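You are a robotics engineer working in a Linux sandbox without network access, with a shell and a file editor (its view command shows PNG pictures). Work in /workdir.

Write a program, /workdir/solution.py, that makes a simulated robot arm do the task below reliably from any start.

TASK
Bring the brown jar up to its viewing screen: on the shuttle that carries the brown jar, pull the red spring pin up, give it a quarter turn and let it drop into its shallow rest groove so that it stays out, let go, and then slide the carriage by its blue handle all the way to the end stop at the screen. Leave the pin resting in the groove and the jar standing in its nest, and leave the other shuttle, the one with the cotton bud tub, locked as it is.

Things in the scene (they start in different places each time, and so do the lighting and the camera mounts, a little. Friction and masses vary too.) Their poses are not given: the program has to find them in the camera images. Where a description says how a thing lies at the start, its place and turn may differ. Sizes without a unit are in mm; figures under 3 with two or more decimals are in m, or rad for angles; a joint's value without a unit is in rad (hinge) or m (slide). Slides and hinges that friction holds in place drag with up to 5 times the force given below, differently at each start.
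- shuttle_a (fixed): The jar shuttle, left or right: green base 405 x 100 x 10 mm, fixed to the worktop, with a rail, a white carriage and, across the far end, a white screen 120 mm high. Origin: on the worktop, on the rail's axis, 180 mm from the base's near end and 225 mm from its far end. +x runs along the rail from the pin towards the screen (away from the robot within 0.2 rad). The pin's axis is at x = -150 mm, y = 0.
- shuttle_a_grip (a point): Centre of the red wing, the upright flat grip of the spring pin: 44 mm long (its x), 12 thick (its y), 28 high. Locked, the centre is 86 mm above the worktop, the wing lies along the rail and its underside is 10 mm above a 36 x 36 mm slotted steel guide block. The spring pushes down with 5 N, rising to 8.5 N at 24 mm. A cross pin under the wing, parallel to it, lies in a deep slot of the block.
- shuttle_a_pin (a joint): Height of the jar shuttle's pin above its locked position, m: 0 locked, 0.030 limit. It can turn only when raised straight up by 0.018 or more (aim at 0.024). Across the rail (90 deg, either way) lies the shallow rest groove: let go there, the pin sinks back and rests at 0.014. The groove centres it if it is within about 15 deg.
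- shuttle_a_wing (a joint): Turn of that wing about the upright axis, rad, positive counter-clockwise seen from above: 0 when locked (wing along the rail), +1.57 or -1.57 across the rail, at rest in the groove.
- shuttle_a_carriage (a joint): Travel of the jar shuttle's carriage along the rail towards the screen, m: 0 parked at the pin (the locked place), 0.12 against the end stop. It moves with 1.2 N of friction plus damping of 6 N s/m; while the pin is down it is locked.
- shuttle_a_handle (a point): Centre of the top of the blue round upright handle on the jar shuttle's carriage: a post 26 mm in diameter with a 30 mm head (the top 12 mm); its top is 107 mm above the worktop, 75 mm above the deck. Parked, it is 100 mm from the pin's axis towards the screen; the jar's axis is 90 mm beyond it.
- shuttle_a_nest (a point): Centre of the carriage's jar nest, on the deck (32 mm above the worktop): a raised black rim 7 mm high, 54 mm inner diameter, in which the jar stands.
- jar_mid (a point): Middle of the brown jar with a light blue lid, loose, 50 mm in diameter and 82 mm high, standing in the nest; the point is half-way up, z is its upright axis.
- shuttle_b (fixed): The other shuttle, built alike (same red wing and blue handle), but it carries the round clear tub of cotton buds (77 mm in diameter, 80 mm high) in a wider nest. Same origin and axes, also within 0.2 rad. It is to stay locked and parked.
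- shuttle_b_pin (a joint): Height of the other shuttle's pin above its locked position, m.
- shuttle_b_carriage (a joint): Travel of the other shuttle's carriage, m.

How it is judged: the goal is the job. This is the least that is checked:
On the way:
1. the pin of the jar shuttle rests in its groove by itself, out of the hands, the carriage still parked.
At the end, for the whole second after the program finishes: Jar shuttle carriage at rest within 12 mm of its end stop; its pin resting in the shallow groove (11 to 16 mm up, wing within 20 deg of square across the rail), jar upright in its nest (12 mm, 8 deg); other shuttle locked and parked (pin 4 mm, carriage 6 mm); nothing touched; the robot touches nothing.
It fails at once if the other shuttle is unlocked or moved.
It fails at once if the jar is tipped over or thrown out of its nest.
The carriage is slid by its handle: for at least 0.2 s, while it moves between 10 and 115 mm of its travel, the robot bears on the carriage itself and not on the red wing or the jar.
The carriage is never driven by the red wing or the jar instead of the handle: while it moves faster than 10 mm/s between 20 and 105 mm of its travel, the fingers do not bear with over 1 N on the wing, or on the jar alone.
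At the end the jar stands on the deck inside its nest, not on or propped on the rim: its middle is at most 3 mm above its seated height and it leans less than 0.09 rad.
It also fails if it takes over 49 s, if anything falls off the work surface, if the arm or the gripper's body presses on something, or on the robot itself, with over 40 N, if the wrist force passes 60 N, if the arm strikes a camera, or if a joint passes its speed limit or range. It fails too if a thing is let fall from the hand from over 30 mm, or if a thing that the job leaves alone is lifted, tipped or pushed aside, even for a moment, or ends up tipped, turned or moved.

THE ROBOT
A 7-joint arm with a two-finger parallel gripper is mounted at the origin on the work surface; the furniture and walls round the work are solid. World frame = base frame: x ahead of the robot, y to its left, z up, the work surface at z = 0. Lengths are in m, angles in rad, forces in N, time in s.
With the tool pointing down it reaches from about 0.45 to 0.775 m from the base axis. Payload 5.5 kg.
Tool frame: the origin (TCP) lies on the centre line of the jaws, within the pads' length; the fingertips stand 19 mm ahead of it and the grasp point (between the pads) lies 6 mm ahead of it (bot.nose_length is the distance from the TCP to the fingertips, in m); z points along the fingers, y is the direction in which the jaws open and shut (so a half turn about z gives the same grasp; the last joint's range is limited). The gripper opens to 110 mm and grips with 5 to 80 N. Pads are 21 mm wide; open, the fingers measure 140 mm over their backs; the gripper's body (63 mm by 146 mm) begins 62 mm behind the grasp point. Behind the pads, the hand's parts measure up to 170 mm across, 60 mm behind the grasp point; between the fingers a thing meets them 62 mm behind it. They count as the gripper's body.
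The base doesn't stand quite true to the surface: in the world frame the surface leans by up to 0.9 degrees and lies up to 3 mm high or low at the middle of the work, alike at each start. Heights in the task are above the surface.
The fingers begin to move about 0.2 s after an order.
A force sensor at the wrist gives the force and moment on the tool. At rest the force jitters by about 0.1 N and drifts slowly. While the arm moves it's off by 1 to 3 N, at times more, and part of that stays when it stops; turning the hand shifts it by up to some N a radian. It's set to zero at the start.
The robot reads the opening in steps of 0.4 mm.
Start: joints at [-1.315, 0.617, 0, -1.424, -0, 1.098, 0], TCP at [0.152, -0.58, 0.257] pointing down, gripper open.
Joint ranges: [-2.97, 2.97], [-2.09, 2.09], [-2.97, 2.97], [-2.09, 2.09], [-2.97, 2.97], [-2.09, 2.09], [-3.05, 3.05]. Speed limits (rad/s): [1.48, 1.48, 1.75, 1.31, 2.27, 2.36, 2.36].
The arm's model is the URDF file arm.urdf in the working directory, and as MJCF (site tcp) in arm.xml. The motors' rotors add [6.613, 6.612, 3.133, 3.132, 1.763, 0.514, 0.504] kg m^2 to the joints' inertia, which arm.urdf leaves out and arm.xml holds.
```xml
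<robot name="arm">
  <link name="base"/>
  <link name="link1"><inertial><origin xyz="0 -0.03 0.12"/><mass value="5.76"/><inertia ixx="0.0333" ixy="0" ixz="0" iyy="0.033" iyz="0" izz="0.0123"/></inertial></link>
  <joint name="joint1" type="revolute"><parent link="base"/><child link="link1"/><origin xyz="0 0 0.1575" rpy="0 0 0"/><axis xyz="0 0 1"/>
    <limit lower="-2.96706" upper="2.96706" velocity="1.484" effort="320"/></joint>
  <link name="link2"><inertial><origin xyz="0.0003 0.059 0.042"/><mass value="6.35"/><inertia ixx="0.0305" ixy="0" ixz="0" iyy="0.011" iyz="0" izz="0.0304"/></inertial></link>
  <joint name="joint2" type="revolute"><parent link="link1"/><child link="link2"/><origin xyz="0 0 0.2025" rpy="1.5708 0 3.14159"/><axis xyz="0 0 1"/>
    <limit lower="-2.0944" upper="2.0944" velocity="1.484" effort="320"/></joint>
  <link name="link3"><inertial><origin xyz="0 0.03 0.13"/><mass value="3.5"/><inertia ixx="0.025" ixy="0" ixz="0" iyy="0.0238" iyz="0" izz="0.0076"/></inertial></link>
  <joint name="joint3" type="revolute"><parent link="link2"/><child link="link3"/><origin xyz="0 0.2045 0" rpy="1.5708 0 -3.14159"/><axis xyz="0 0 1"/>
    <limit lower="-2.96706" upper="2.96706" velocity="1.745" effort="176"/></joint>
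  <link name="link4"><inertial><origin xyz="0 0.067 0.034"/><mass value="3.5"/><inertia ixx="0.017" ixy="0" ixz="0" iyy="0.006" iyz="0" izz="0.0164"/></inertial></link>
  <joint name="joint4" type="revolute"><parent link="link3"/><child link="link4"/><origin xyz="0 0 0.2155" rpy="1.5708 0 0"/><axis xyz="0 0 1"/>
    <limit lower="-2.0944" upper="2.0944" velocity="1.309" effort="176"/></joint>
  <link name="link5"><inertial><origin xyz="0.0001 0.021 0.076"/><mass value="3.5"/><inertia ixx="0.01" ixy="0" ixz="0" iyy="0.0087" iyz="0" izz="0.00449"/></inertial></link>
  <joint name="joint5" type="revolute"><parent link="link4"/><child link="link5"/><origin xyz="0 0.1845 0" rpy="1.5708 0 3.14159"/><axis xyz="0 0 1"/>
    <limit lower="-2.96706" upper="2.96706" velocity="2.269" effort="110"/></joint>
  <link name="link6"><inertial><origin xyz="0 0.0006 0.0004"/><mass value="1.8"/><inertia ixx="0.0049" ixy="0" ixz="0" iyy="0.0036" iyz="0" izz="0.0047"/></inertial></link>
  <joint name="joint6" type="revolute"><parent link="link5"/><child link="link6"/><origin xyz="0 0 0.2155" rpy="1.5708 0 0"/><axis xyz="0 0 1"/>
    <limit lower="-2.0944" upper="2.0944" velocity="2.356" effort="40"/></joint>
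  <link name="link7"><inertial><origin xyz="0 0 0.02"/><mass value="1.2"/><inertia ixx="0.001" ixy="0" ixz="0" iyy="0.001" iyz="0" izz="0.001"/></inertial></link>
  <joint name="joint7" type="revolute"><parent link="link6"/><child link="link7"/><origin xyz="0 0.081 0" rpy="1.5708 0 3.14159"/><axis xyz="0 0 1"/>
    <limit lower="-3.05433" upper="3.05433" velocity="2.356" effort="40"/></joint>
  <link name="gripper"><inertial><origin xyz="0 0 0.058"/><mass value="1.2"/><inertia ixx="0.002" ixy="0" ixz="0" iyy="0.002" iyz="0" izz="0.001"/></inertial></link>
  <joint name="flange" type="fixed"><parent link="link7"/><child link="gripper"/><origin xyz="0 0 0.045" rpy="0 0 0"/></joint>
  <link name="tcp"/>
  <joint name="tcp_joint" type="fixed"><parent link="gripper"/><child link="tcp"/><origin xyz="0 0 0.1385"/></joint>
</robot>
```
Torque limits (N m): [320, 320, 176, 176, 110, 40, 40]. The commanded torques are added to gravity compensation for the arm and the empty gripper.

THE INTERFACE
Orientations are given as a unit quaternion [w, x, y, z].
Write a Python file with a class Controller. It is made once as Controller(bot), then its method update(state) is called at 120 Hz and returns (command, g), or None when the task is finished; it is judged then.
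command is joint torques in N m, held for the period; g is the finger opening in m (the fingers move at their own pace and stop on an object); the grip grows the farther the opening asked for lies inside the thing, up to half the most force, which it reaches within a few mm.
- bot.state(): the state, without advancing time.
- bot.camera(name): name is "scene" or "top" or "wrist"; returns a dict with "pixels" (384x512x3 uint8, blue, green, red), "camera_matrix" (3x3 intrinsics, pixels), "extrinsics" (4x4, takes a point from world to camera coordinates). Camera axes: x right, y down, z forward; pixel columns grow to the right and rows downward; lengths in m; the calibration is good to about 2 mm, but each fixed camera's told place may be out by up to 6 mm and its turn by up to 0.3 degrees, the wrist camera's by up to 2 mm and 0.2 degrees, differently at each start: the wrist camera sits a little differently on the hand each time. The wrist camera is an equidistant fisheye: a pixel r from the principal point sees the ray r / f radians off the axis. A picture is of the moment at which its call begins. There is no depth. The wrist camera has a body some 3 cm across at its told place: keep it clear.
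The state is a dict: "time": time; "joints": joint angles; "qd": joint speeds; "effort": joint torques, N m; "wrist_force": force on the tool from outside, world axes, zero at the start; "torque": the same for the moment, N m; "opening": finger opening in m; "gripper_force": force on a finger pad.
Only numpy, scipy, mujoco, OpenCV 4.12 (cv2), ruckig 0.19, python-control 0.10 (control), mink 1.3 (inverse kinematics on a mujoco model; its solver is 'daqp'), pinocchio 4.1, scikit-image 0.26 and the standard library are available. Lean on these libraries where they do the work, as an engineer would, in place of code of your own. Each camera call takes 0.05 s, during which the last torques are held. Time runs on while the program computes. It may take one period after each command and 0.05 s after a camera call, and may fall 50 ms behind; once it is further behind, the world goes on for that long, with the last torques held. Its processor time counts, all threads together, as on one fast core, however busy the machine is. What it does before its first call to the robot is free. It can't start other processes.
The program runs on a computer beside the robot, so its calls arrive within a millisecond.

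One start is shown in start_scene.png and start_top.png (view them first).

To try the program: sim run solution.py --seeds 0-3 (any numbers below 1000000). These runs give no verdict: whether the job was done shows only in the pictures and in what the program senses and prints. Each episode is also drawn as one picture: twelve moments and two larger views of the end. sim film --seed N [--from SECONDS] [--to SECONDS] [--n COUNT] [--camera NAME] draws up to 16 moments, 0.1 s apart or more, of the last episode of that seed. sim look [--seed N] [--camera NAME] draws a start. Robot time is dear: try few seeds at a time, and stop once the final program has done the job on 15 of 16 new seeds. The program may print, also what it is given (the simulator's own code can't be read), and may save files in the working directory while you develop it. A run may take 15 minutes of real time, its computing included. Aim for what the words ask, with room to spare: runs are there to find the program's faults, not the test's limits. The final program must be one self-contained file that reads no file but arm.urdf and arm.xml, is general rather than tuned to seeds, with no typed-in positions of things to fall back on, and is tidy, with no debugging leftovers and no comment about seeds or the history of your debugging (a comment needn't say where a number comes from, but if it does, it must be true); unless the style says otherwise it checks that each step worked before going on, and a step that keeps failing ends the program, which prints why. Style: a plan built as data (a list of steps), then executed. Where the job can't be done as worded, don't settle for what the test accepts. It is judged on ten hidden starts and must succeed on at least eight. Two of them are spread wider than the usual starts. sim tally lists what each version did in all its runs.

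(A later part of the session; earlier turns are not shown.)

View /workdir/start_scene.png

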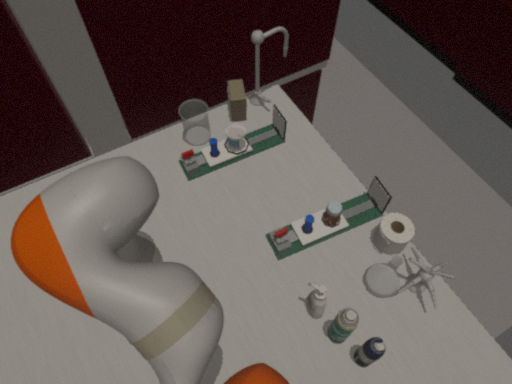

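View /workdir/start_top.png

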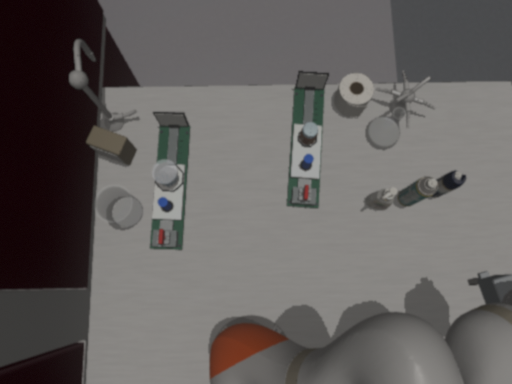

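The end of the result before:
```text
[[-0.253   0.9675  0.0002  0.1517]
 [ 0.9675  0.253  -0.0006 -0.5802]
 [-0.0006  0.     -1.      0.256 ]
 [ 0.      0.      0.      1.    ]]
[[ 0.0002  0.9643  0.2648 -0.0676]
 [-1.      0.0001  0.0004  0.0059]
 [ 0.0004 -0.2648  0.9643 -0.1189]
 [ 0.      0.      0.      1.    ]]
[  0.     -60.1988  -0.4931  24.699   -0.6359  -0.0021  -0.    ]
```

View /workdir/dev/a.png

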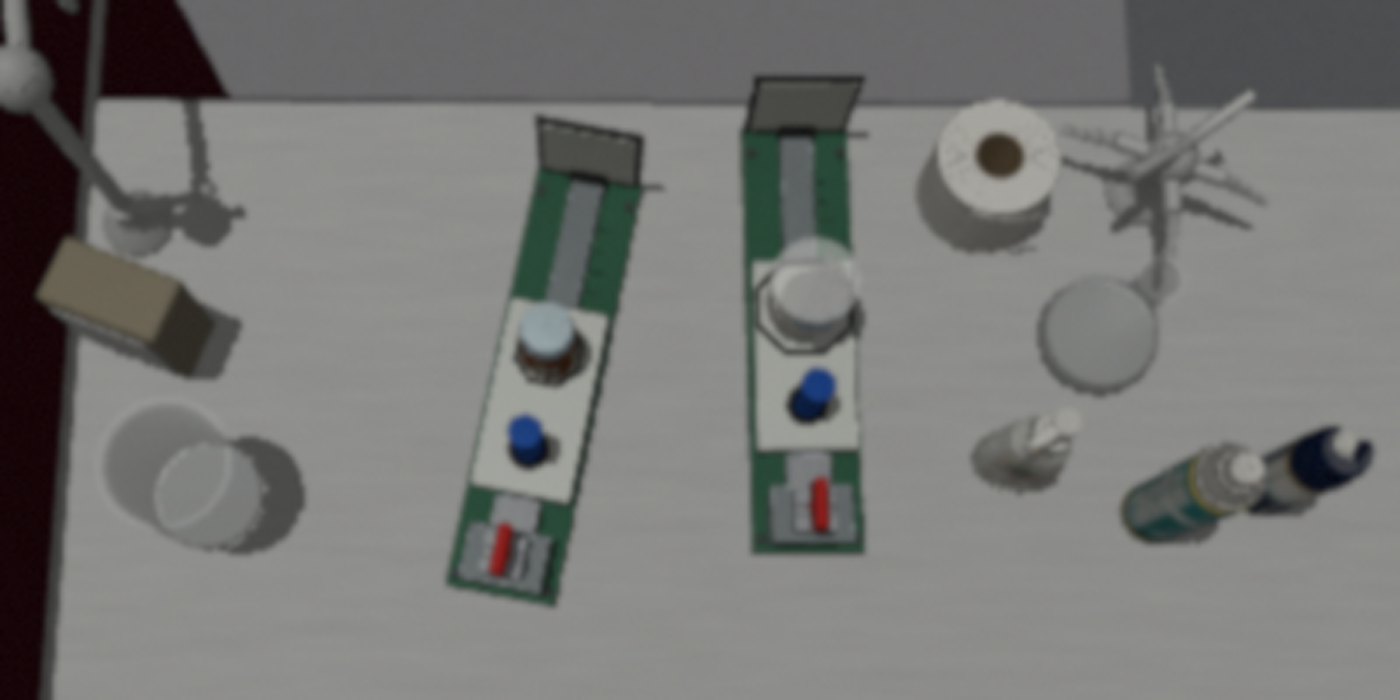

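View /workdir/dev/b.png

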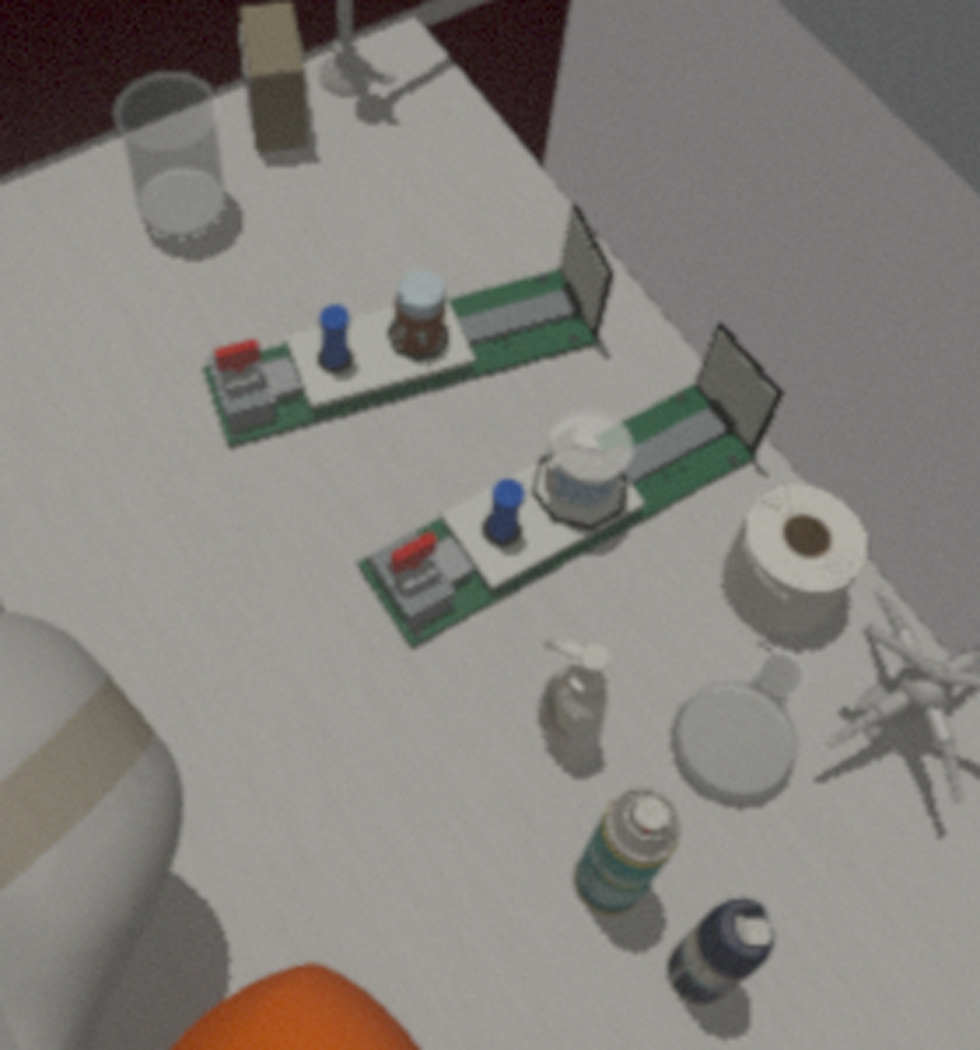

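```bash
cd /workdir; cat > dev/tri.py <<'E'
import numpy as np,pickle,glob
d=pickle.load(open(glob.glob('data/start*')[0],'rb'))
def ray(c,p):
    T=np.linalg.inv(d[c]['extrinsics']);v=T[:3,:3]@np.linalg.inv(d[c]['camera_matrix'])@[*p,1];return T[:3,3],v/np.linalg.norm(v)
for n,a,b in [('glass',(168,467),(165,102)),('pump',(1065,422),(595,657)),('box',(115,288),(272,40)),('can',(1245,467),(650,812)),('navy',(1343,445),(755,930)),('roll',(999,156),(806,537)),('handle',(524,432),(335,316)),('wing',(500,548),(237,351))]:
    A=0;B=0
    for o,v in(ray('top',(80+a[0]/3.5-.36,60+a[1]/3.5-.36)),ray('scene',(160+b[0]/3.5-.36,70+b[1]/3.5-.36))):
        P=np.eye(3)-np.outer(v,v);A=A+P;B=B+P@o
    print(n,np.linalg.solve(A,B).round(3))
E
python3 dev/tri.py
python3 - <<'E'
import cv2,pickle,glob,numpy as np
d=pickle.load(open(glob.glob('/workdir/data/start*')[0],'rb'))
for c,pts in dict(top={'wing':(223,217),'handle':(230,183),'lid':(236,153),'jar':(237,164),'tub':(312,143)},scene={'wing':(228,170),'handle':(256,161),'jar':(280,164),'jar2':(283,166),'lid':(280,153),'tub':(327,207),'cab':(200,30)}).items():
    im=cv2.blur(d[c]['pixels'],(2,2));h=cv2.cvtColor(im,cv2.COLOR_BGR2HSV)
    for k,(x,y) in pts.items():print(c,k,im[y,x],h[y,x])
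import mink,ruckig;print([a for a in dir(mink) if a[0].isupper()])
E
```

```text
glass [0.481 0.346 0.176]
pump [ 0.519 -0.365  0.172]
box [0.639 0.411 0.131]
can [ 0.476 -0.492  0.205]
navy [ 0.504 -0.593  0.158]
roll [ 0.775 -0.344  0.092]
handle [0.524 0.069 0.108]
wing [0.426 0.088 0.095]
top wing [ 32  34 134] [  1 194 134]
top handle [125  64  30] [109 194 125]
top lid [157 154 141] [ 96  26 157]
top jar [29 36 49] [ 11 104  49]
top tub [140 141 141] [ 30   2 141]
scene wing [ 51  55 143] [  1 164 143]
scene handle [140  82  53] [110 158 140]
scene jar [51 61 72] [14 74 72]
scene jar2 [48 57 69] [13 78 69]
scene lid [164 164 155] [ 90  14 164]
scene tub [126 131 130] [ 36  10 131]
scene cab [ 9  5 33] [176 216  33]
['AxisAlignTask', 'CollisionAvoidanceLimit', 'ComTask', 'Configuration', 'ConfigurationLimit', 'Constraint', 'DampingTask', 'DofFreezingTask', 'EqualityConstraintTask', 'FRAME_TO_ENUM', 'FRAME_TO_JAC_FUNC', 'FRAME_TO_POS_ATTR', 'FRAME_TO_XMAT_ATTR', 'FrameTask', 'FreeJointVelocityLimit', 'IntegrationTimestepNotSet', 'InvalidConstraint', 'InvalidDamping', 'InvalidFrame', 'InvalidGain', 'InvalidKeyframe', 'InvalidMocapBody', 'InvalidTarget', 'KineticEnergyRegularizationTask', 'Limit', 'LimitDefinitionError', 'LookAtTask', 'MatrixLieGroup', 'MinkError', 'NoSolutionFound', 'NotWithinConfigurationLimits', 'Objective', 'PostureTask', 'RelativeFrameTask', 'SE3', 'SO3', 'SUPPORTED_FRAMES', 'TargetNotSet', 'Task', 'TaskDefinitionError', 'UnsupportedFrame', 'VelocityLimit']
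```

```bash
cd /workdir; for s in $(seq 11 34); do sim look --seed $s --camera top >/dev/null; done; ls pics | wc -l
python3 -c "
import cv2,numpy as np
im=[cv2.imread('pics/look_%d.png'%i)[60:300,60:460] for i in range(12,36)]
cv2.imwrite('dev/m.png',np.vstack([np.hstack(im[i:i+4]) for i in range(0,24,4)]))
cv2.imwrite('dev/a.png',cv2.resize(cv2.imread('pics/look_6.png')[150:300,100:250],None,fx=5,fy=5,interpolation=cv2.INTER_CUBIC))"
```

View /workdir/dev/m.png

View /workdir/dev/a.png

```text
35
```

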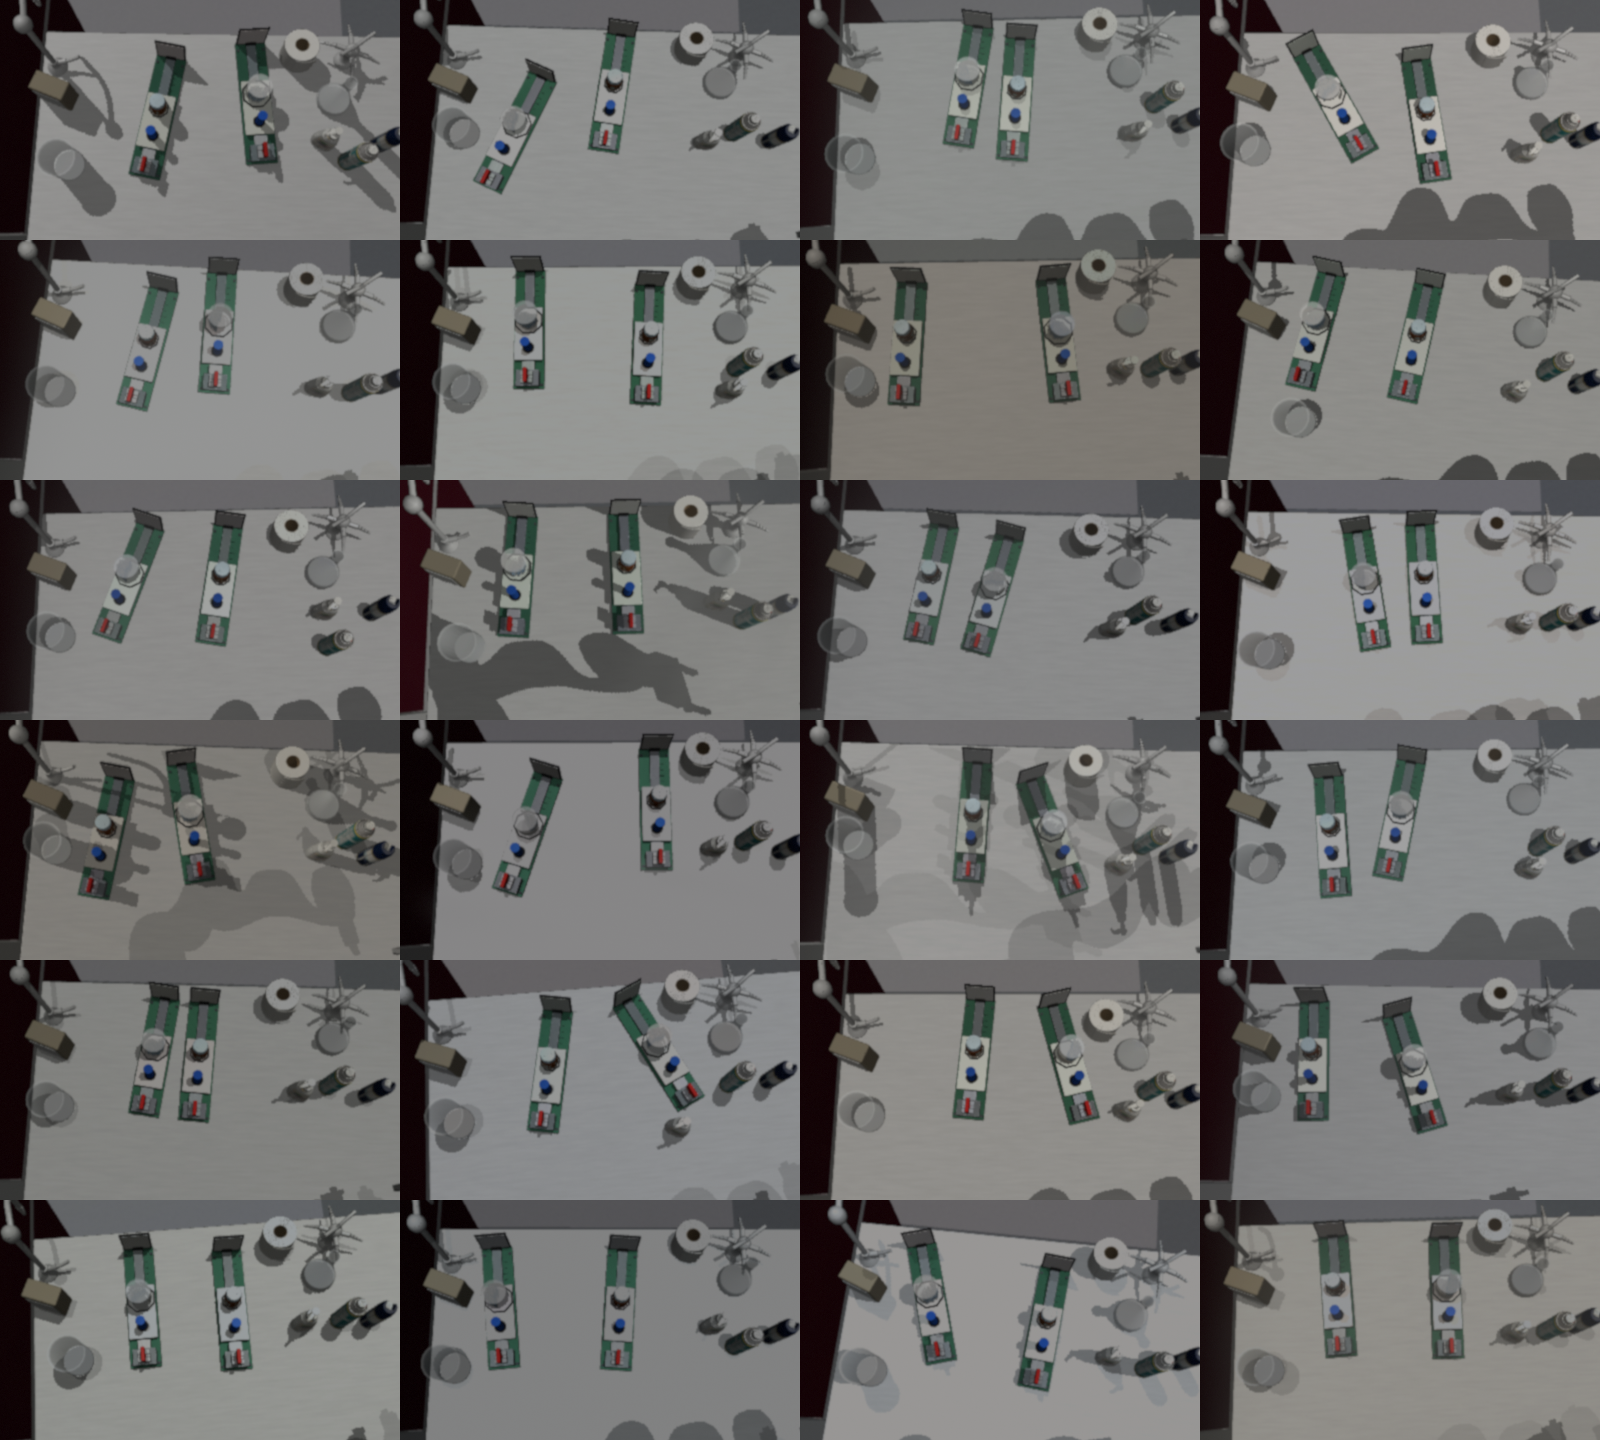

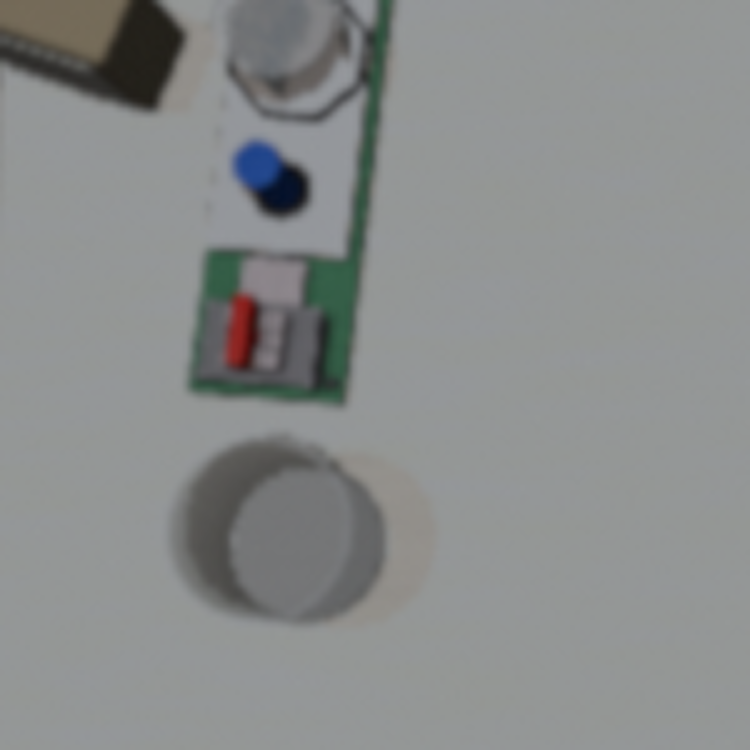

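```bash
cd /workdir; cat > dev/survey.py <<'E'
import numpy as np, pickle, time, cv2, mujoco, mink, ruckig
DT=1/120
def rot(y):
    c,s=np.cos(y),np.sin(y); return np.array([[-c,-s,0],[-s,c,0],[0,0,-1.]])
def blobs(shot,col,z):
    im=cv2.GaussianBlur(shot['pixels'].astype(np.float32),(0,0),.7)
    b,g,r=cv2.split(im)
    if col=='red': m=(r-np.maximum(g,b)>0.35*r)&(r>60)&(np.abs(g-b)<0.2*r)
    else: m=(b-r>0.35*b)&(b-g>.25*b)&(b>60)
    n,l,st,c=cv2.connectedComponentsWithStats(m.astype(np.uint8))
    T=np.linalg.inv(shot['extrinsics']);out=[]
    for i in range(1,n):
        if 8<st[i,4]<250:
            v=T[:3,:3]@np.linalg.inv(shot['camera_matrix'])@[*c[i],1];out.append(T[:3,3]+v*(z-T[2,3])/v[2])
    return out
class Controller:
    def __init__(s,bot):
        s.m=mujoco.MjModel.from_xml_path('arm.xml');s.d=mujoco.MjData(s.m);s.cfg=mink.Configuration(s.m)
        s.task=mink.FrameTask('tcp','site',1.,1.);s.post=mink.PostureTask(s.m,cost=[0,0,.05,0,0,0,0])
        s.post.set_target(np.zeros(7));s.lim=[mink.ConfigurationLimit(s.m)]
        s.bot=bot;s.st=bot.state();s.cfg.update(s.st['joints'])
        T=s.cfg.get_transform_frame_to_world('tcp','site').as_matrix()
        s.pose=np.array([*T[:3,3],np.arctan2(-T[1,0],-T[0,0])]);s.I=np.zeros(7);s.v=np.zeros(7);s.g=.05;s.coast=False
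        s.log=[];s.shots=[];s.gen=s.run();s.M=np.zeros((7,7))
    def move(s,goal,v=.25,polar=False):
        f=(lambda p:[np.hypot(p[0],p[1]),np.arctan2(p[1],p[0]),p[2],p[3]]) if polar else list
        i=ruckig.InputParameter(4);i.current_position=f(s.pose);i.target_position=f(goal)
        vm=np.array([v,.9 if polar else v,v,1.5]);i.max_velocity=vm;i.max_acceleration=vm*2.5;i.max_jerk=vm*15
        i.synchronization=ruckig.Synchronization.Phase
        tr=ruckig.Trajectory(4);ruckig.Ruckig(4).calculate(i,tr)
        for t in np.arange(DT,tr.duration+DT,DT):
            p=tr.at_time(min(t,tr.duration))[0]
            s.pose=np.array([p[0]*np.cos(p[1]),p[0]*np.sin(p[1]),p[2],p[3]] if polar else p);yield
    def wait(s,t):
        for _ in range(round(t/DT)):yield
    def shot(s,n):
        s.coast=True;yield
        s.coast=False;c=s.bot.camera(n);c['q']=s.st['joints'];c['name']=n;c['pose']=s.pose.copy();s.shots.append(c);yield
        return c
    def run(s):
        top=yield from s.shot('top');yield from s.shot('scene')
        W=blobs(top,'red',.095);H=blobs(top,'blue',.1)
        P=[(w,h) for w in W for h in H if abs(np.linalg.norm((w-h)[:2])-.1)<.015];P.sort(key=lambda p:p[0][1]);print(P)
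        yield from s.move([*s.pose[:2],.33,s.pose[3]])
        first=True
        for w,h in P:
            y=np.arctan2(*(h-w)[1::-1]);mid=(w+h)/2
            if first: yield from s.move([*mid[:2],.33,y-np.pi/2],polar=True)
            first=False
            for p in([*mid[:2],.21,y-np.pi/2],[*w[:2],.21,y],[*mid[:2],.21,y+np.pi/2]):
                yield from s.move(p);yield from s.wait(.3);yield from s.shot('wrist')
        pickle.dump((s.shots,s.log),open('data/survey_%d.pkl'%int(time.time()*10),'wb'))
    def update(s,st):
        s.st=st;t0=time.process_time()
        try: next(s.gen)
        except StopIteration: return None
        s.task.set_target(mink.SE3.from_rotation_and_translation(mink.SO3.from_matrix(rot(s.pose[3])),s.pose[:3]))
        v=mink.solve_ik(s.cfg,[s.task,s.post],DT,'daqp',1e-8,limits=s.lim);s.cfg.integrate_inplace(v,DT)
        a=np.clip((v-s.v)/DT,-6,6);s.v=v
        q,qd=st['joints'],st['qd'];s.d.qpos[:]=q;s.d.qvel[:]=qd;mujoco.mj_forward(s.m,s.d);mujoco.mj_fullM(s.m,s.d,s.M)
        e=s.cfg.q-v*DT-q;w=25
        s.I+=s.M@e*w*w*4*DT
        tau=s.I+(0 if s.coast else s.M@(a+w*w*e+1.6*w*(v-qd)))
        s.log.append(np.r_[st['time'],q,qd,e,tau,st['wrist_force'],s.d.site_xpos[0]-s.pose[:3],v,time.process_time()-t0,st['opening']])
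        return tau,s.g
E
python3 - <<'E'
import sys,pickle,glob,mujoco;sys.path.insert(0,'dev')
print(mujoco.mj_fullM.__doc__)
import survey,numpy as np
d=pickle.load(open(glob.glob('data/start*')[0],'rb'))
class B:
    def state(s):return d['state']
    def camera(s,n):return dict(d[n])
c=survey.Controller(B())
for i in range(300):r=c.update(d['state'])
print(c.pose,c.cfg.q,c.log[-1][-2])
E
```

```text
mj_fullM(m: mujoco._structs.MjModel, d: mujoco._structs.MjData, dst: typing.Annotated[numpy.typing.NDArray[numpy.float64], "[m, n]", "flags.writeable", "flags.c_contiguous"]) -> None

Convert sparse inertia matrix into full (i.e. dense) matrix.

[(array([ 0.46632192, -0.18046771,  0.095     ]), array([ 0.56492968, -0.17774021,  0.1       ])), (array([0.42735433, 0.08672668, 0.095     ]), array([0.5245562 , 0.06770899, 0.1       ]))]
[ 0.51554835 -0.17942852  0.33       -1.54300184] [-3.34921801e-01  4.27538444e-01  3.29973239e-10 -1.52144276e+00
 -2.20744018e-06  1.19260880e+00  1.20808199e+00] 0.00019467600000000473
```

```bash
cd /workdir; sim run dev/survey.py --seeds 2; ls data pics | grep -v look
cat > dev/an.py <<'E'
import pickle,glob,numpy as np,cv2
np.set_printoptions(precision=2,suppress=True,linewidth=200)
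S,L=pickle.load(open(sorted(glob.glob('data/survey*'))[-1],'rb'));L=np.array(L)
for r in L[::30]:print('%.2f'%r[0],r[15:22]*1e3,r[22:29],r[29:32],r[32:35]*1e3,r[-1].round(4))
print(L[:,-2].max(),np.sort(np.diff(L[:,0]))[-12:])
im=[s['pixels'] for s in S[2:]];cv2.imwrite('dev/m.png',np.vstack([np.hstack(im[:3]),np.hstack(im[3:6])]))
E
python3 dev/an.py
```

View /workdir/dev/m.png

```text
seed 2: ran (16.65 s)
  peaks (forces smoothed over 0.04 s; joint_speed as a share of its limit): {'wrist_N': 3.36, 'joint_speed': 0.8}
  printed:
    [(array([ 0.45526196, -0.15166176,  0.095     ]), array([ 0.5540539 , -0.13608107,  0.1       ])), (array([0.3617102 , 0.26593756, 0.095     ]), array([0.4598076 , 0.24931557, 0.1       ]))]
seed 2 drawn, picture: /workdir/pics/film_2_2.png
1 run
data:
start_17992133894.pkl
survey_17992136023.pkl

pics:
film_2_2.png
0.00 [ 0.  0.  0.  0.  0.  0. -0.] [ 0. -0.  0.  0. -0.  0. -0.] [0. 0. 0.] [0. 0. 0.] 0.1105
0.35 [-0.06 -0.62  0.   -1.03  0.06 -1.14 -0.  ] [-0.56 -7.32 -0.39  3.04 -0.12  0.73  0.04] [-0.45 -0.36 -1.87] [ 0.04 -0.08 -0.72] 0.0653
0.60 [ 0.02 -0.26 -0.   -0.19  0.03  0.1  -0.  ] [ 1.57  1.66  0.4   0.68 -0.03  0.1  -0.07] [-0.26  0.18 -0.45] [ 0.   -0.09 -1.48] 0.0502
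0.85 [-0.02 -0.21  0.01  0.23  0.    0.27  0.03] [-0.54  6.6   0.   -3.17 -0.08 -0.64  0.02] [-0.29 -0.33  1.33] [-0.    0.02 -0.58] 0.0502
1.10 [-0.03  0.12  0.04 -0.13  0.06 -0.38 -0.13] [13.35 -1.18  2.61 -1.31  0.33 -0.03  0.74] [-1.95 -0.83  0.25] [-0.32 -0.07  0.12] 0.0502
1.35 [-0.19  0.05 -0.1  -0.06 -0.01 -0.08 -0.15] [21.98 -3.54  3.53 -2.57  0.45 -0.    1.52] [-3.58 -2.25 -0.93] [-2.48 -1.24  0.05] 0.0502
1.60 [ 0.41 -0.16 -0.2  -0.3  -0.07  0.17  0.77] [ 4.24 -1.42 -0.48 -0.95 -0.06  0.15  0.38] [ 0.89 -0.17 -0.74] [-3.49 -2.87  0.02] 0.0502
1.85 [ 0.27 -0.05 -0.02 -0.12 -0.02  0.03  0.33] [ 3.33 -1.43 -0.24 -1.93 -0.16  0.18  0.38] [ 1.28 -0.66 -0.71] [-2.76 -3.43  0.02] 0.0502
2.10 [ 0.09 -0.02 -0.06 -0.01 -0.    0.02  0.09] [ 3.56 -0.6  -1.06 -1.49 -0.06  0.17  0.43] [ 1.09 -0.54 -0.83] [-1.83 -3.74 -0.  ] 0.0502
2.35 [ 0.35 -0.04  0.08  0.01  0.01 -0.13  0.4 ] [-15.65   0.99  -2.46   2.14  -0.49   0.06  -0.93] [ 1.67  3.22 -0.08] [-0.82 -3.04 -0.02] 0.0502
2.60 [ 0.01  0.1   0.12  0.15 -0.   -0.13 -0.23] [-13.65   2.17  -2.4    1.72  -0.38  -0.06  -0.86] [0.49 1.87 0.02] [-0.18 -0.49 -0.  ] 0.0502
2.85 [-0.53  0.11  0.14  0.3   0.04  0.1  -0.83] [ 0.66  4.42  0.72 -3.14  0.07 -0.58 -0.08] [-0.24 -0.13  1.07] [-0.04  0.22  0.17] 0.0502
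3.10 [-0.1  -0.13  0.04  0.13  0.04  0.08 -0.18] [-0.97  7.84 -0.33 -3.15  0.08 -0.75 -0.08] [0.19 0.33 0.92] [-0.03  0.03  1.38] 0.0502
3.35 [-0.11  0.15 -0.03 -0.22 -0.03 -0.44 -0.09] [-0.19 -2.25  0.57  2.52 -0.02  0.2  -0.02] [ 0.84 -0.38 -0.12] [0.03 0.08 1.91] 0.0502
3.60 [-0.05  0.26 -0.05 -0.02 -0.03 -0.17 -0.04] [-1.32 -8.3   0.    2.07 -0.08  0.66 -0.01] [ 0.06 -0.48 -0.82] [0.02 0.05 0.69] 0.0502
3.85 [-0.06 -0.21  0.02  0.17  0.02  0.39  0.02] [-0.47 -0.69 -0.12  0.17 -0.2  -0.01 -0.03] [-0.17 -0.05  0.16] [-0.01  0.03 -0.16] 0.0502
4.10 [-0.04 -0.05  0.03  0.05  0.01  0.19  0.  ] [-0.16  0.06 -0.01 -0.17 -0.   -0.03  0.  ] [-0.06  0.16  0.28] [ 0.02 -0.   -0.04] 0.0502
4.40 [ 0.03  0.02 -0.    0.08 -0.04  0.03  0.66] [-0.65 -1.15 -0.51 -1.71  0.03 -0.   -2.03] [ 0.28  0.02 -0.28] [ 0.12  0.03 -0.02] 0.0502
4.65 [ 0.06 -0.03  0.08 -0.02 -0.01 -0.03 -0.49] [-1.09  0.01 -0.21 -0.81 -0.19 -0.07 -1.55] [ 0.36 -0.87  0.44] [ 0.35 -0.01 -0.01] 0.0502
4.90 [-0.04 -0.05 -0.04 -0.04  0.03 -0.12 -0.97] [-0.09 -0.65  0.07  0.08 -0.    0.03 -0.71] [-0.16 -0.11 -0.24] [ 0.39  0.1  -0.01] 0.0502
5.15 [-0.   -0.   -0.04 -0.03 -0.01  0.01 -0.23] [-0.6  -0.73 -0.14 -0.81  0.    0.04 -0.66] [-0.32 -0.41 -0.3 ] [0.42 0.08 0.01] 0.0502
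5.40 [ 0.03 -0.01 -0.01 -0.03  0.04 -0.03 -0.53] [ 1.06  0.47  0.1   0.61  0.31 -0.03  1.38] [-0.58  1.12 -0.28] [0.29 0.03 0.  ] 0.0502
5.65 [-0.   -0.01 -0.    0.01  0.02  0.    0.32] [0.97 1.9  0.5  1.33 0.07 0.   1.34] [-0.28  0.49 -0.34] [ 0.04  0.01 -0.01] 0.0502
5.90 [ 0.02  0.05 -0.    0.08 -0.02  0.09  1.17] [-0.07  0.13 -0.24 -0.15  0.21 -0.04 -0.05] [ 0.04  0.5  -0.  ] [-0.01 -0.    0.  ] 0.0502
6.20 [-0.01  0.03  0.01 -0.    0.01 -0.05  0.55] [ 2.23  0.84  0.06  0.92  0.38  0.03 -0.68] [ 0.04  0.82 -0.17] [-0.02 -0.    0.01] 0.0502
6.45 [-0.01 -0.06  0.02 -0.03  0.   -0.02  0.26] [ 1.22  0.71  0.71  1.42  0.08  0.11 -2.14] [-0.12  0.06  0.54] [-0.21 -0.04 -0.02] 0.0502
6.70 [-0.01  0.   -0.03  0.   -0.02  0.04 -0.89] [ 0.42  0.57 -0.28  0.57 -0.12  0.06 -0.82] [ 0.3   0.66 -0.6 ] [-0.38 -0.05  0.  ] 0.0502
6.95 [ 0.03 -0.    0.03  0.05  0.02  0.02 -0.68] [-0.94  0.53 -0.25 -0.06 -0.21  0.04 -0.57] [-0.27  0.18  0.01] [-0.42 -0.09 -0.02] 0.0502
7.20 [ 0.02  0.04  0.02  0.02 -0.    0.01 -0.15] [-0.36 -0.75 -0.25  0.53  0.15  0.08 -0.62] [-0.37 -0.29  0.1 ] [-0.4  -0.08  0.01] 0.0502
7.45 [-0.01  0.06 -0.    0.06 -0.02  0.02 -0.49] [-0.86 -0.4  -0.02 -1.32  0.01 -0.07  1.44] [ 0.05 -0.55 -0.09] [-0.24 -0.02  0.01] 0.0502
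7.70 [-0.05 -0.05  0.03 -0.02 -0.03 -0.01  0.61] [-0.64  0.11  0.1  -1.5   0.29 -0.02  0.63] [-0.38  0.22 -0.33] [-0.01  0.01 -0.02] 0.0502
7.95 [ 0.01 -0.05 -0.04 -0.14  0.03 -0.08  0.75] [ 0.2   0.32  0.   -0.01  0.1   0.01 -0.14] [-0.46  0.07 -0.31] [ 0.04 -0.    0.01] 0.0502
8.25 [-0.01 -0.01  0.09  0.03  0.    0.05 -0.04] [ 4.42 -2.68  1.2  -1.64  0.14 -0.04  1.65] [-0.54 -0.71 -0.41] [ 0.02 -0.2  -0.02] 0.0502
8.50 [-0.06  0.04 -0.02  0.03  0.05 -0.03  0.  ] [ 9.89 -3.98  1.49 -1.85  0.48 -0.07  2.81] [ 0.04 -1.9  -0.45] [ 0.23 -1.01  0.01] 0.0502
8.75 [ 0.16 -0.11 -0.07 -0.17 -0.02 -0.1   1.41] [ 2.57  0.85  0.01 -0.31 -0.12  0.02  0.89] [ 0.47  0.08 -1.22] [ 0.36 -1.5  -0.01] 0.0502
9.00 [ 0.09 -0.03 -0.04 -0.06 -0.02 -0.04  0.57] [ 2.43 -0.54  0.    0.83 -0.05 -0.06  0.85] [-1.23 -0.1  -0.04] [ 0.34 -1.47  0.  ] 0.0502
9.25 [ 0.05 -0.05  0.04  0.03 -0.05  0.03  0.11] [2.19 0.9  0.51 0.3  0.14 0.09 0.78] [ 0.05  0.5  -0.61] [ 0.31 -1.48 -0.03] 0.0502
9.50 [ 0.02 -0.04 -0.05 -0.   -0.01  0.04  0.06] [ 3.54  1.9   0.38 -0.23 -0.31  0.09  0.81] [-0.08 -0.48 -0.51] [ 0.33 -1.43 -0.02] 0.0502
9.75 [ 0.03  0.06  0.05  0.01 -0.02  0.01  0.04] [ 0.83  0.42  0.12  0.58  0.04 -0.01  0.8 ] [ 0.72 -0.37 -0.34] [ 0.34 -1.48  0.02] 0.0502
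10.00 [ 0.06  0.05  0.05  0.04 -0.01  0.05 -0.  ] [ 1.37  0.89 -0.4   0.96 -0.01  0.06  0.73] [-0.65  0.13  1.09] [ 0.34 -1.5   0.01] 0.0502
10.25 [ 0.07 -0.03  0.04  0.03  0.07  0.05  0.02] [1.25 0.9  0.63 0.3  0.17 0.07 0.83] [-0.17 -1.46  0.11] [ 0.35 -1.51 -0.02] 0.0502
10.50 [ 0.01 -0.01  0.05  0.    0.01 -0.02 -0.01] [-2.08  1.1  -0.03  0.06 -0.1   0.16 -0.16] [-0.3   0.13  0.37] [ 0.32 -1.44 -0.01] 0.0502
10.75 [ 0.16  0.11  0.06  0.16 -0.01  0.08  0.33] [-6.82 -2.25 -1.38 -1.67  0.01 -0.01 -2.03] [0.4  0.83 0.14] [ 0.16 -0.74  0.01] 0.0502
11.00 [-0.2  -0.    0.03 -0.02  0.04 -0.12 -1.27] [-1.27 -0.5  -0.32 -0.2   0.12 -0.05 -0.13] [ 0.06 -0.55 -0.  ] [-0.06  0.04  0.  ] 0.0502
11.25 [-0.12  0.05  0.08 -0.05 -0.05 -0.   -0.8 ] [ 0.89 -0.7   0.1   0.6  -0.02 -0.07  0.06] [-0.01 -0.48 -0.19] [0.01 0.04 0.04] 0.0502
11.55 [-0.02 -0.02  0.01 -0.03 -0.02  0.03  0.29] [ 0.69 -1.12  0.41 -1.51 -0.37 -0.02 -1.91] [ 0.67 -0.39  0.21] [0.1  0.01 0.  ] 0.0502
11.80 [-0.06 -0.02 -0.   -0.02 -0.    0.02 -0.19] [ 1.19 -2.12  0.18 -1.08  0.05  0.02 -2.07] [-0.13 -0.14  0.6 ] [ 0.33 -0.02 -0.  ] 0.0502
12.05 [ 0.01  0.01 -0.02  0.02 -0.02 -0.05 -1.12] [-0.18 -0.41 -0.02 -0.12 -0.2  -0.03 -0.6 ] [ 0.04 -0.06 -0.17] [ 0.37 -0.07  0.  ] 0.0502
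12.30 [ 0.06 -0.05  0.   -0.04  0.03 -0.07 -0.33] [-0.46 -1.62 -0.1  -0.24  0.07 -0.07 -0.61] [ 0.18 -0.46  0.07] [ 0.4  -0.1  -0.01] 0.0502
12.55 [-0.01  0.    0.01  0.04 -0.01  0.   -0.25] [-0.25  0.17  0.6   0.75 -0.08 -0.04  0.84] [ 0.04 -0.42 -0.51] [ 0.33 -0.07 -0.01] 0.0502
12.80 [ 0.   -0.    0.01  0.05  0.04 -0.05  0.02] [-1.25  1.84 -0.74  0.37 -0.07  0.05  1.64] [-0.21  0.37 -0.04] [ 0.08 -0.06 -0.02] 0.0502
13.05 [-0.05  0.03  0.03 -0.01  0.    0.12  1.09] [ 0.48  0.14  0.07 -0.66 -0.06  0.04 -0.06] [0.35 0.02 0.04] [0.03 0.03 0.02] 0.0502
13.30 [-0.    0.02  0.    0.07 -0.02 -0.    0.43] [ 0.04 -0.05 -0.01 -0.08  0.02  0.02 -0.09] [-0.22  0.21  0.23] [-0.03 -0.02 -0.01] 0.0502
13.60 [ 0.12 -0.02  0.02 -0.02  0.    0.    0.63] [-0.48  1.09 -0.58  1.03 -0.08  0.09 -2.2 ] [-0.52 -0.52 -0.1 ] [-0.11 -0.02 -0.  ] 0.0502
13.85 [-0.02 -0.06  0.03 -0.06 -0.03  0.02 -0.58] [-0.93 -0.33 -0.39  1.18 -0.35 -0.07 -1.61] [ 0.11 -0.39 -0.46] [-0.35  0.08 -0.01] 0.0502
14.10 [-0.05 -0.03  0.01  0.03 -0.01  0.03 -0.96] [ 0.79 -0.92  0.    0.72  0.08  0.04 -0.59] [ 0.34 -0.37  0.03] [-0.41  0.07 -0.02] 0.0502
14.35 [-0.06  0.07 -0.01  0.03  0.05  0.02 -0.19] [-1.06  1.49 -0.71 -0.07 -0.2   0.06 -0.71] [-0.53  0.33 -0.04] [-0.41  0.08  0.03] 0.0502
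14.60 [-0.02  0.06  0.01  0.09  0.06 -0.02 -0.58] [ 1.33 -0.79  0.52 -1.16 -0.02 -0.04  1.45] [-0.67  0.69  0.33] [-0.32  0.02  0.  ] 0.0502
14.85 [-0.03 -0.04 -0.03 -0.   -0.04 -0.07  0.27] [ 1.15 -2.86  0.1  -0.68  0.14 -0.06  1.43] [-0.21  0.4  -0.23] [-0.09  0.03 -0.02] 0.0502
15.10 [ 0.06 -0.02 -0.03 -0.15  0.01  0.06  1.17] [-0.28  1.89 -0.11 -0.83  0.14  0.06 -0.04] [-0.31  0.31  0.4 ] [0.09 0.03 0.03] 0.0502
0.011909857000000024 [0.01 0.01 0.01 0.01 0.01 0.06 0.06 0.06 0.06 0.06 0.06 0.06]
```

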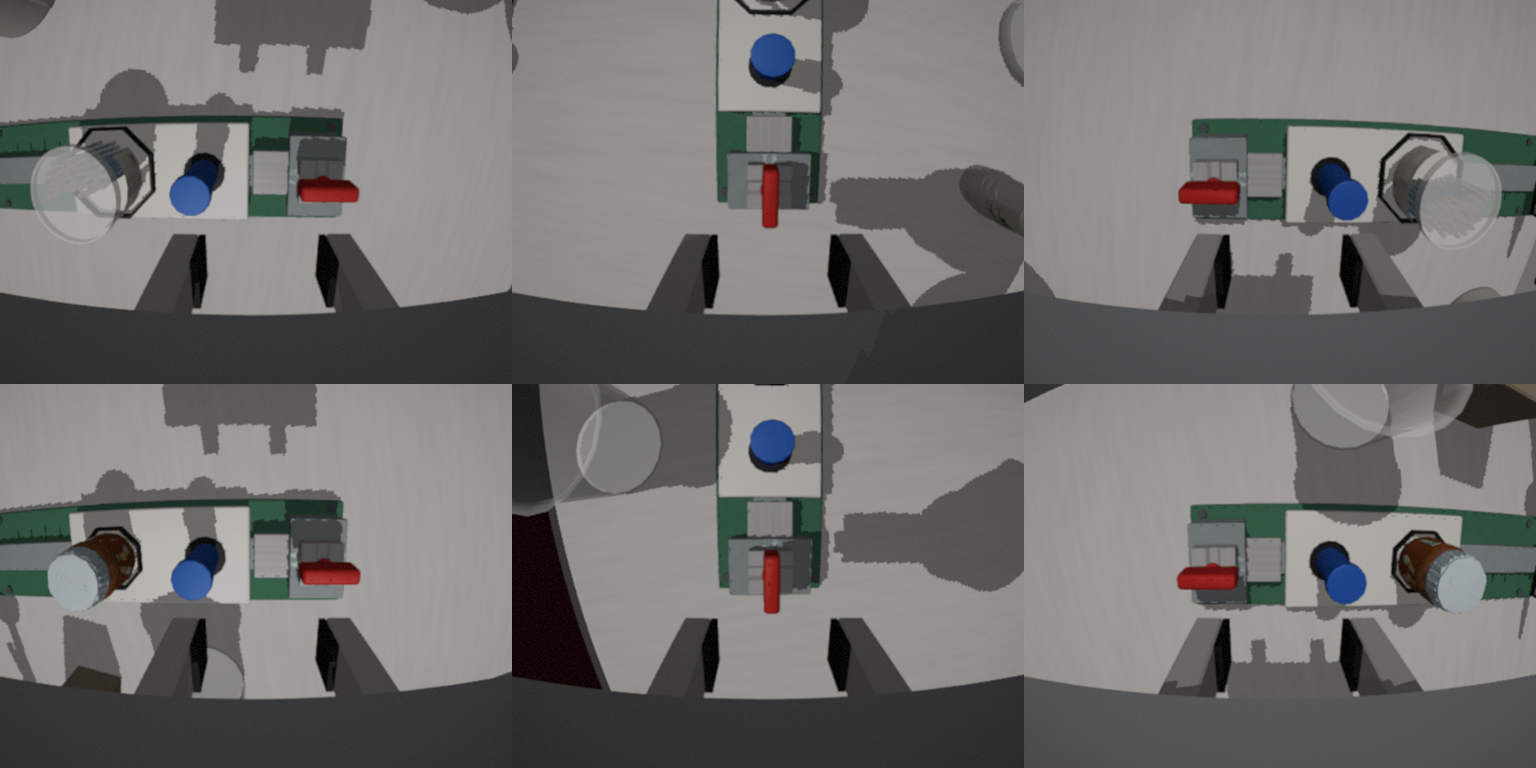

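```bash
cd /workdir; python3 - <<'E'
import pickle,glob,numpy as np,cv2
S,L=pickle.load(open(sorted(glob.glob('data/survey*'))[-1],'rb'))
a=S[5]['pixels'][130:240,40:380];b=S[6]['pixels'][20:240,175:345]
a=cv2.resize(a,None,fx=4,fy=4,interpolation=0);b=cv2.resize(np.rot90(b).copy(),None,fx=4,fy=4,interpolation=0)
b=np.pad(b,((0,0),(0,a.shape[1]-b.shape[1]),(0,0)))
cv2.imwrite('dev/a.png',np.vstack([a,b]))
p=S[5]['pixels']
for y in range(150,220,4):print(y,p[y,int(205-(y-165)*.45)],p[y,335],p[y,112])
E
```

View /workdir/dev/a.png

View /workdir/pics/film_2_2.png

```text
150 [104 106 109] [67 66 63] [22 30 45]
154 [33 34 34] [66 65 61] [24 28 44]
158 [17 16 14] [60 60 61] [ 8 21 38]
162 [58 27 11] [80 79 81] [13 24 42]
166 [55 20  9] [79 79 81] [11 23 37]
170 [57 30 16] [81 81 82] [ 8 20 37]
174 [57 27 15] [81 80 81] [14 22 43]
178 [88 41 20] [27 34 66] [13 29 50]
182 [153  89  52] [ 9 10 61] [21 32 58]
186 [154  91  56] [14 18 95] [16 31 59]
190 [153  89  53] [ 35  39 148] [27 38 62]
194 [154  90  55] [ 47  51 160] [22 33 56]
198 [154  88  51] [ 50  51 161] [23 38 67]
202 [156  89  55] [130 129 125] [21 38 67]
206 [153  89  53] [127 126 122] [21 35 63]
210 [154  89  52] [127 127 123] [163 168 171]
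214 [112  99  97] [100 111  90] [171 176 178]
218 [102 105 107] [157 159 162] [156 159 162]
```

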